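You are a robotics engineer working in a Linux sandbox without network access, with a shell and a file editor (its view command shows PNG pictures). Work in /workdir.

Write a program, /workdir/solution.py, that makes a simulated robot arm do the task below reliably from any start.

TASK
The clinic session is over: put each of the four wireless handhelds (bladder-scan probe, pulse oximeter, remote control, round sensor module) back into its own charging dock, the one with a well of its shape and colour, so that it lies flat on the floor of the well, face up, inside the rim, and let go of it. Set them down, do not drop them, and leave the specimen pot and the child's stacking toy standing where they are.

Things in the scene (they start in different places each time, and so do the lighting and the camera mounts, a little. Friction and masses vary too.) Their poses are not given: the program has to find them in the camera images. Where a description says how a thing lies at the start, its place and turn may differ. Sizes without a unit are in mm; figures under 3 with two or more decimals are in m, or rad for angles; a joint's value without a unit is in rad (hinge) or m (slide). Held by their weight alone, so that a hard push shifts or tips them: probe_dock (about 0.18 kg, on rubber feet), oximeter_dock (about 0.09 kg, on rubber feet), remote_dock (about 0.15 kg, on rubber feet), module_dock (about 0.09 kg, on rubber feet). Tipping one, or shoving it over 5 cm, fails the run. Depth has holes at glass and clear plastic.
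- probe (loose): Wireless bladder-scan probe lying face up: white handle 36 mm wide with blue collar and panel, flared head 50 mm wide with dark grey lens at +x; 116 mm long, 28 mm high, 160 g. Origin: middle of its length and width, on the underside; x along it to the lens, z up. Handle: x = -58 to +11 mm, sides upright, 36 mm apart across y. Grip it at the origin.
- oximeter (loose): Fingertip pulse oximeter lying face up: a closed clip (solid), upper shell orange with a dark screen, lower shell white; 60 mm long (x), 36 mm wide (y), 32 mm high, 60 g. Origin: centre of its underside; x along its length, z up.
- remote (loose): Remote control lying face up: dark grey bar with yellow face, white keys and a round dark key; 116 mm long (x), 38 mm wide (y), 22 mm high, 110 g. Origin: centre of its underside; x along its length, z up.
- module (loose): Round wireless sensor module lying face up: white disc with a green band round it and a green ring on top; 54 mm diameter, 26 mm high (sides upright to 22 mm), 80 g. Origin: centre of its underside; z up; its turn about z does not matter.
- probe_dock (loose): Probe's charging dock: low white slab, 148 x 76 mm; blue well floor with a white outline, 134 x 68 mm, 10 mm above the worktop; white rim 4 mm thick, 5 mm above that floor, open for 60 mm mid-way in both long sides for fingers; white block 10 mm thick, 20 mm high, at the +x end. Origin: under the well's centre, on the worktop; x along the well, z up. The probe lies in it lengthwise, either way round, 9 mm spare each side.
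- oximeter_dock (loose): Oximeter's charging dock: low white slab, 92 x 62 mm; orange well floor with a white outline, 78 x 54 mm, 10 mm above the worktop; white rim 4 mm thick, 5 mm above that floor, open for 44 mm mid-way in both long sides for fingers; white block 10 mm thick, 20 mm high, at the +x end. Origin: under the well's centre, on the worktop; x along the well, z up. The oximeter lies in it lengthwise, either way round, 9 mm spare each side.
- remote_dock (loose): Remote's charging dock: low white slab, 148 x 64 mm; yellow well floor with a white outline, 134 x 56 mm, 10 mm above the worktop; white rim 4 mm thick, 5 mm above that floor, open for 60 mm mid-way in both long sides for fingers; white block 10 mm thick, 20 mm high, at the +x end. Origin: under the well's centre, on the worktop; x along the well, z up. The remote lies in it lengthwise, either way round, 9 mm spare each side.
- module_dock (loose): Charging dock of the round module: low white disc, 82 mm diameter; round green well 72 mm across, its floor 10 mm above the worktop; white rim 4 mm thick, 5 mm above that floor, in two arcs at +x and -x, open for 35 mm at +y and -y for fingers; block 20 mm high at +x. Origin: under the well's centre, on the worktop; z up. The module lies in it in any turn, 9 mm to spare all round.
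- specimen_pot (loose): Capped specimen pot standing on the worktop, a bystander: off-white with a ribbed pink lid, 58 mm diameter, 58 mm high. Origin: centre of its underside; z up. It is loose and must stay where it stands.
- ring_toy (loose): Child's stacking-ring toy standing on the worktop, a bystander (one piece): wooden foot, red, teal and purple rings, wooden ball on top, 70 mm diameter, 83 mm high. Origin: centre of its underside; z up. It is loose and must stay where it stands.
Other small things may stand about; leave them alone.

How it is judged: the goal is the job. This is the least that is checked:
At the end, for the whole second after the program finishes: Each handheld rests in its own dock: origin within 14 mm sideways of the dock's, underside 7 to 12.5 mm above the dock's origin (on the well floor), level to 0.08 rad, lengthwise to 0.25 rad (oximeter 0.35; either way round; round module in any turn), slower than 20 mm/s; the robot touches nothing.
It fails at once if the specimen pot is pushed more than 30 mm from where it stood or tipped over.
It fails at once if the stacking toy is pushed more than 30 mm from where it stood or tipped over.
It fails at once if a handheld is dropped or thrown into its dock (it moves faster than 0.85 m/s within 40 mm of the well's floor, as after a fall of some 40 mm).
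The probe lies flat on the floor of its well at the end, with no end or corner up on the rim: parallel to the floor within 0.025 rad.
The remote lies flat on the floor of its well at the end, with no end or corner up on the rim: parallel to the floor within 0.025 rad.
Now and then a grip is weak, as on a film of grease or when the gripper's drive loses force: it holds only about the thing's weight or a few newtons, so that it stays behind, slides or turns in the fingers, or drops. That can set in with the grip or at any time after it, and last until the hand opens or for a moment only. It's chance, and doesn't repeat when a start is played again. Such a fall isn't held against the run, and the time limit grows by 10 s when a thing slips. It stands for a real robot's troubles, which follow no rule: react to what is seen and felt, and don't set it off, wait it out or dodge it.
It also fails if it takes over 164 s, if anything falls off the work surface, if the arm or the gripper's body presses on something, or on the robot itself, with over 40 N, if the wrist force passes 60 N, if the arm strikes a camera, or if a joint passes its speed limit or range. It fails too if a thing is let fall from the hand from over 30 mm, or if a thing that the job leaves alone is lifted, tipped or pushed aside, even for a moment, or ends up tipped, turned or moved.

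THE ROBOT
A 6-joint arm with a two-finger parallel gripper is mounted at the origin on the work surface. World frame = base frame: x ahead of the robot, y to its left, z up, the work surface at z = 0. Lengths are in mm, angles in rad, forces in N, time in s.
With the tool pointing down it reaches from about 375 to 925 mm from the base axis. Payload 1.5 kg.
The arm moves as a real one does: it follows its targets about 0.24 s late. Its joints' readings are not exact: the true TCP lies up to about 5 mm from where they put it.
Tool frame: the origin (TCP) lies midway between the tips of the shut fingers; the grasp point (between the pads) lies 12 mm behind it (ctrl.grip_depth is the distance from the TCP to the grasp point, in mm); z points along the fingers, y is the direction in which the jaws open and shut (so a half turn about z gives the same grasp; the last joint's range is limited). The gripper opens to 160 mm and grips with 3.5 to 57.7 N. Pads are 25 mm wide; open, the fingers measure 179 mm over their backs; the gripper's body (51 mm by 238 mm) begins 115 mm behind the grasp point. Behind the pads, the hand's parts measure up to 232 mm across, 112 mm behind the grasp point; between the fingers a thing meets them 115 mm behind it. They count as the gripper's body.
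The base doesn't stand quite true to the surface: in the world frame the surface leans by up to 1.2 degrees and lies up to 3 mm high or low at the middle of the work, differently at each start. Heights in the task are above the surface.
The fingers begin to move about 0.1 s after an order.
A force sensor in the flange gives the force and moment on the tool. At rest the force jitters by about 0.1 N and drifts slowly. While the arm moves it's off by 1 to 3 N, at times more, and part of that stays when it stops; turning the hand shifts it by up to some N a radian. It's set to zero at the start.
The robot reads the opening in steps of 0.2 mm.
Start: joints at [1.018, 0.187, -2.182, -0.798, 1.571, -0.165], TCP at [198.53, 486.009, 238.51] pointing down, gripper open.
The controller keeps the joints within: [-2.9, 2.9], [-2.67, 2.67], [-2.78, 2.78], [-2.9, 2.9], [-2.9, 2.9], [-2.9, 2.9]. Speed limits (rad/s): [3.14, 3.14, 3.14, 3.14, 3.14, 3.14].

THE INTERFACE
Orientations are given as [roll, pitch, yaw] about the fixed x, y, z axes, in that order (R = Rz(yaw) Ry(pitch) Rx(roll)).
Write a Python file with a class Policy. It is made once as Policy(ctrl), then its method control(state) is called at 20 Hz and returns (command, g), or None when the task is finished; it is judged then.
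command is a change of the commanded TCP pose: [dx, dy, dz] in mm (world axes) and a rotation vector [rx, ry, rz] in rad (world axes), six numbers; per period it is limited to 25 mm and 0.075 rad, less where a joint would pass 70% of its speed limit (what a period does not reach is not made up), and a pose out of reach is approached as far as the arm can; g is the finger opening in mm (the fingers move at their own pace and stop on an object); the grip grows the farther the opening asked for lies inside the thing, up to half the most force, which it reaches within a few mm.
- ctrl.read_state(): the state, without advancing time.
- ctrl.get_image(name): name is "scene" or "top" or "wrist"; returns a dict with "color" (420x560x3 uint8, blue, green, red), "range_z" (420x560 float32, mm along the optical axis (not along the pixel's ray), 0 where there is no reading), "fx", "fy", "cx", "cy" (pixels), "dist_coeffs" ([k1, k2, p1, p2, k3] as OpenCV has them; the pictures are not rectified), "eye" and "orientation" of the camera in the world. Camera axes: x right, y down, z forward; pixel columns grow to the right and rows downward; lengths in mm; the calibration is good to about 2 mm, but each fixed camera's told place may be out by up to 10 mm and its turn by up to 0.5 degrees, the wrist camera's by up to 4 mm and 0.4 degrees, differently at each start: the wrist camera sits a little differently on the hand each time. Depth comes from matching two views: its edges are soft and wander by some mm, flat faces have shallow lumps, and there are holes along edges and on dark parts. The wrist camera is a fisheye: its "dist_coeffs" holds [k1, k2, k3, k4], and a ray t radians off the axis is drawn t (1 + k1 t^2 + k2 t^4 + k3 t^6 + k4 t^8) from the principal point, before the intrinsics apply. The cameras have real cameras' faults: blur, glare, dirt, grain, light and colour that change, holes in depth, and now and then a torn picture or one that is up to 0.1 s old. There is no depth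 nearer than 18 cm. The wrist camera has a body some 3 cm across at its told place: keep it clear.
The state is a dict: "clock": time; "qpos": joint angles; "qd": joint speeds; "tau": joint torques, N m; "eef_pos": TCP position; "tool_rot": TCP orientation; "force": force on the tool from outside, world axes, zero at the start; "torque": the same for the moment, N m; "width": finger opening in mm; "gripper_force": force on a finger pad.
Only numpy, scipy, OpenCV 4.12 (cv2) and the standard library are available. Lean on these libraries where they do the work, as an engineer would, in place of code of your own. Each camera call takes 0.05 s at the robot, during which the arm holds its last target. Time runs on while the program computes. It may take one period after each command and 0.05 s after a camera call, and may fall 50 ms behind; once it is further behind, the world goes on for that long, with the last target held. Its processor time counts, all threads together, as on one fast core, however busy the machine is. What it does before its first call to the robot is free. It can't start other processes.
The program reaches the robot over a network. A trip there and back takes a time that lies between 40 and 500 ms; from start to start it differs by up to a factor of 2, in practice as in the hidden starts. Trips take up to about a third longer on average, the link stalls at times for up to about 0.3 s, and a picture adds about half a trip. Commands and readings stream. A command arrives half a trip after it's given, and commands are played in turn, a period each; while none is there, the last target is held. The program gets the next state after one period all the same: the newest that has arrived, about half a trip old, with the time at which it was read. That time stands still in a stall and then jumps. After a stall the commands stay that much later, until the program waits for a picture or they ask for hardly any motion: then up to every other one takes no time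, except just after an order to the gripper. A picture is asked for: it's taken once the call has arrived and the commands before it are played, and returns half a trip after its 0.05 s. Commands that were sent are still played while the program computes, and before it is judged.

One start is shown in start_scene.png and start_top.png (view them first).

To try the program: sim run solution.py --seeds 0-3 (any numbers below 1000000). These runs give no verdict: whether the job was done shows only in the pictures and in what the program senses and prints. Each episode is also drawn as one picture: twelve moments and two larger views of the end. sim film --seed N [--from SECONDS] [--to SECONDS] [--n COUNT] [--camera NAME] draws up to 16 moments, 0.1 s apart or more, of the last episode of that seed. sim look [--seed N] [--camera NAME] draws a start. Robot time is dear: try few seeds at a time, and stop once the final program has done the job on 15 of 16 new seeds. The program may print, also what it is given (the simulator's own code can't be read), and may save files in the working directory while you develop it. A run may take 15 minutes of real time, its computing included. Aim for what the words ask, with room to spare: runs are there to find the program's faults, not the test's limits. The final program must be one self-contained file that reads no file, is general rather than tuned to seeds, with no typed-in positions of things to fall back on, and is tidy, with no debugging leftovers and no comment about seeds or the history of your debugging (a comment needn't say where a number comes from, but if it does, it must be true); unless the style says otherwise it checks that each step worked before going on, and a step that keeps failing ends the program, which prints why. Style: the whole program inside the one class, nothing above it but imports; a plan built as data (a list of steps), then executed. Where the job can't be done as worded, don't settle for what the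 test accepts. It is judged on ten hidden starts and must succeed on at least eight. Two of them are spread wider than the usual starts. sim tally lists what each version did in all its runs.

View /workdir/start_scene.png

View /workdir/start_top.png

```bash
cd /workdir; ls -la; sim --help; sim run --help; sim look --help; sim film --help; nproc; python3 -c "import cv2,scipy,numpy;print(cv2.__version__,scipy.__version__,numpy.__version__)"
```

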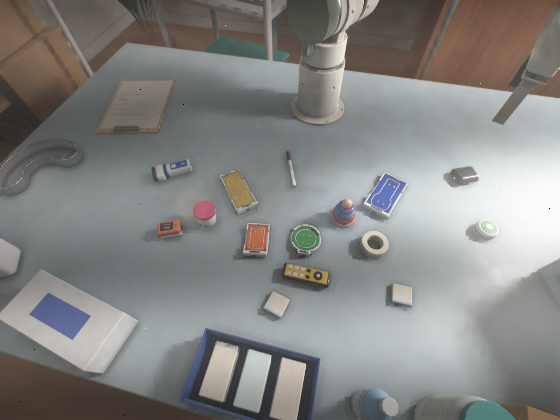

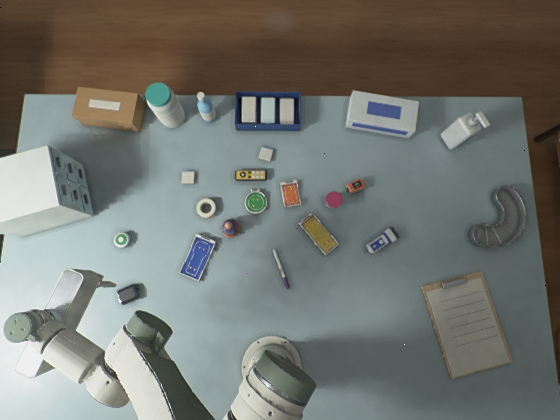

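```text
total 572
drwxr-xr-x  3 agent agent   4096 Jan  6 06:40 .
drwxr-xr-x 23 root  root    4096 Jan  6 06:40 ..
drwxr-xr-x  2 agent agent   4096 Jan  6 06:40 pics
-rw-r--r--  1 agent agent 283928 Jan  1  1970 start_scene.png
-rw-r--r--  1 agent agent 286427 Jan  1  1970 start_top.png
usage: sim [-h] {run,look,film,tally} ...

positional arguments:
  {run,look,film,tally}

options:
  -h, --help            show this help message and exit
usage: sim run [-h] [--seeds SEEDS] [--film] program

positional arguments:
  program

options:
  -h, --help     show this help message and exit
  --seeds SEEDS
  --film
usage: sim look [-h] [--seed SEED] [--camera CAMERA]

options:
  -h, --help       show this help message and exit
  --seed SEED
  --camera CAMERA
usage: sim film [-h] [--seed SEED] [--from START] [--to STOP] [--n N]
                [--camera CAMERA]

options:
  -h, --help       show this help message and exit
  --seed SEED
  --from START
  --to STOP
  --n N
  --camera CAMERA
4
4.12.0 1.16.1 2.3.5
```

```bash
cd /workdir; ls pics; for s in 1 2 3 4 5 6; do sim look --seed $s --camera top; done; sim look --seed 1 --camera wrist; ls pics
```

```bash
cd /workdir; mkdir -p d; cat > probe0.py <<'E'
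import numpy as np, pickle, time
class Policy:
    def __init__(s, ctrl):
        s.c=ctrl
        print([a for a in dir(ctrl) if not a.startswith('_')], ctrl.grip_depth)
    def control(s, st):
        print(st)
        out={}
        for n in ('top','scene','wrist'):
            im=s.c.get_image(n); out[n]=im
            print(n,{k:v for k,v in im.items() if k not in('color','range_z')}, s.c.read_state()['clock'])
        out['st']=st
        pickle.dump(out,open('/workdir/d/first.pkl','wb'))
        return None
E
time sim run probe0.py --seeds 0
```

```text
picture: /workdir/pics/look_1.png
picture: /workdir/pics/look_2.png
picture: /workdir/pics/look_3.png
picture: /workdir/pics/look_4.png
picture: /workdir/pics/look_5.png
picture: /workdir/pics/look_6.png
picture: /workdir/pics/look_7.png
look_1.png
look_2.png
look_3.png
look_4.png
look_5.png
look_6.png
look_7.png
```

```text
seed 0: ran (2.43 s)
  peaks (forces smoothed over 0.04 s; joint_speed as a share of its limit): {'wrist_N': 0.44, 'joint_speed': 0.0}
  printed:
    ['MotionError', 'get_image', 'grip_depth', 'read_state'] 11.5
    {'clock': 0.0, 'qpos': array([ 1.01780808,  0.19243627, -2.18937848, -0.79186715,  1.57083791,
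           -0.16520387]), 'qd': array([ 1.57321740e-03, -1.73566782e-03, -2.55822225e-03, -2.08699724e-03,
           -3.08357892e-03,  3.74908866e-05]), 'tau': array([-1.87757166e-01, -3.20035290e+01,  1.92153488e+01, -5.06450475e+00,
           -5.41019004e-03,  1.31008124e-03]), 'eef_pos': array([195.22670017, 480.68493499, 231.09234582]), 'tool_rot': array([-3.13840177,  0.01888366,  1.18304168]), 'force': array([0., 0., 0.]), 'torque': array([-4.26964389e-05, -6.00752536e-04,  3.63401457e-04]), 'gripper_force': 0.0, 'width': 160.024}
    top {'fx': 361.52083333333337, 'fy': 361.52083333333337, 'cx': 279.5, 'cy': 209.5, 'dist_coeffs': array([-0.,  0.,  0.,  0.,  0.]), 'eye': array([ 294.84640229,  -29.10659874, 1253.51828552]), 'orientation': array([-2.96154559,  0.00993732, -1.58094132])} 0.2667
    scene {'fx': 286.9611111111111, 'fy': 286.9611111111111, 'cx': 279.5, 'cy': 209.5, 'dist_coeffs': array([-0.0058,  0.0002,  0.    ,  0.    ,  0.    ]), 'eye': array([919.68210914,  63.03445941, 686.49994849]), 'orientation': array([-2.56347565, -0.02005657,  1.76091958])} 0.6417
    wrist {'fx': 151.34583333333333, 'fy': 151.34583333333333, 'cx': 279.5, 'cy': 209.5, 'dist_coeffs': array([ 0.1158, -0.0274,  0.    ,  0.    ]), 'eye': array([220.24997997, 555.08443014, 427.71896136]), 'orientation': array([ 2.88492636,  0.00312922, -0.38944129])} 1.0167
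1 run

real	0m6.761s
user	0m0.024s
sys	0m0.008s
```

```bash
cd /workdir; ls pics d; python3 -c "
import cv2,numpy as np
ims=[cv2.imread(f'pics/look_{i}.png') for i in range(1,7)]
print(ims[0].shape)
cv2.imwrite('d/m.png',np.vstack([np.hstack(ims[:3]),np.hstack(ims[3:])]))"
```

View /workdir/d/m.png

View /workdir/pics/look_7.png

```text
d:
first.pkl

pics:
look_1.png
look_2.png
look_3.png
look_4.png
look_5.png
look_6.png
look_7.png
(420, 560, 3)
```

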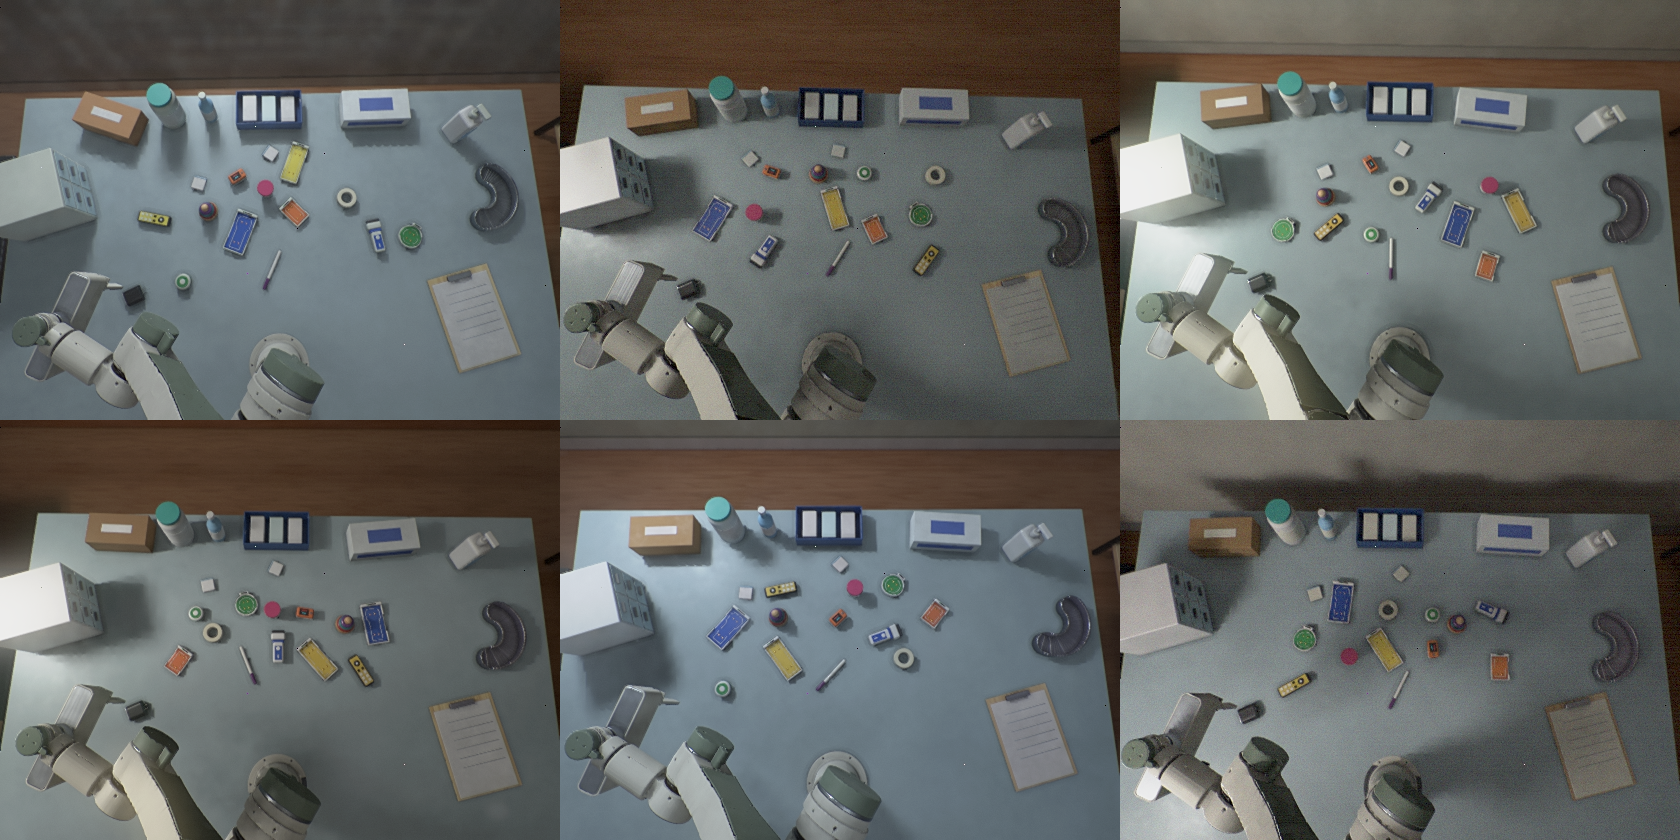

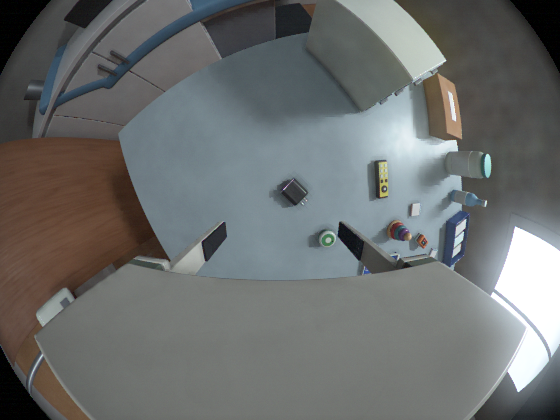

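```bash
cd /workdir; cat > a0.py <<'E'
import pickle,cv2,numpy as np
from scipy.spatial.transform import Rotation as Ro
D=pickle.load(open('d/first.pkl','rb'))
st=D['st'];Rt=Ro.from_euler('xyz',st['tool_rot']).as_matrix()
w=D['wrist'];Rc=Ro.from_euler('xyz',w['orientation']).as_matrix()
print(Rt.T@(w['eye']-st['eef_pos']));print(Rt.T@Rc)
out=[]
for n in('top','scene','wrist'):
    im=D[n];K=np.array([[im['fx'],0,im['cx']],[0,im['fy'],im['cy']],[0,0,1]])
    uv=np.dstack(np.meshgrid(np.arange(560.),np.arange(420.))).reshape(-1,1,2)
    xy=(cv2.fisheye.undistortPoints(uv,K,im['dist_coeffs']) if n=='wrist' else cv2.undistortPoints(uv,K,im['dist_coeffs'])).reshape(420,560,2)
    P=np.dstack([xy,np.ones((420,560))])*im['range_z'][...,None]
    P=P@Ro.from_euler('xyz',im['orientation']).as_matrix().T+im['eye']
    v=cv2.applyColorMap(np.clip((P[...,2]+20)*255/90,0,255).astype('u1'),cv2.COLORMAP_TURBO);v[im['range_z']==0]=0
    out.append(np.vstack([im['color'],v]))
cv2.imwrite('d/m.png',np.hstack(out))
E
python3 a0.py
```

View /workdir/d/m.png

```text
[  74.6108996    -5.59767993 -198.0539194 ]
[[-1.62724161e-03 -9.71862601e-01 -2.35542856e-01]
 [ 9.99998676e-01 -1.58861038e-03 -3.53771890e-04]
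 [-3.03681569e-05 -2.35543120e-01  9.71863899e-01]]
```

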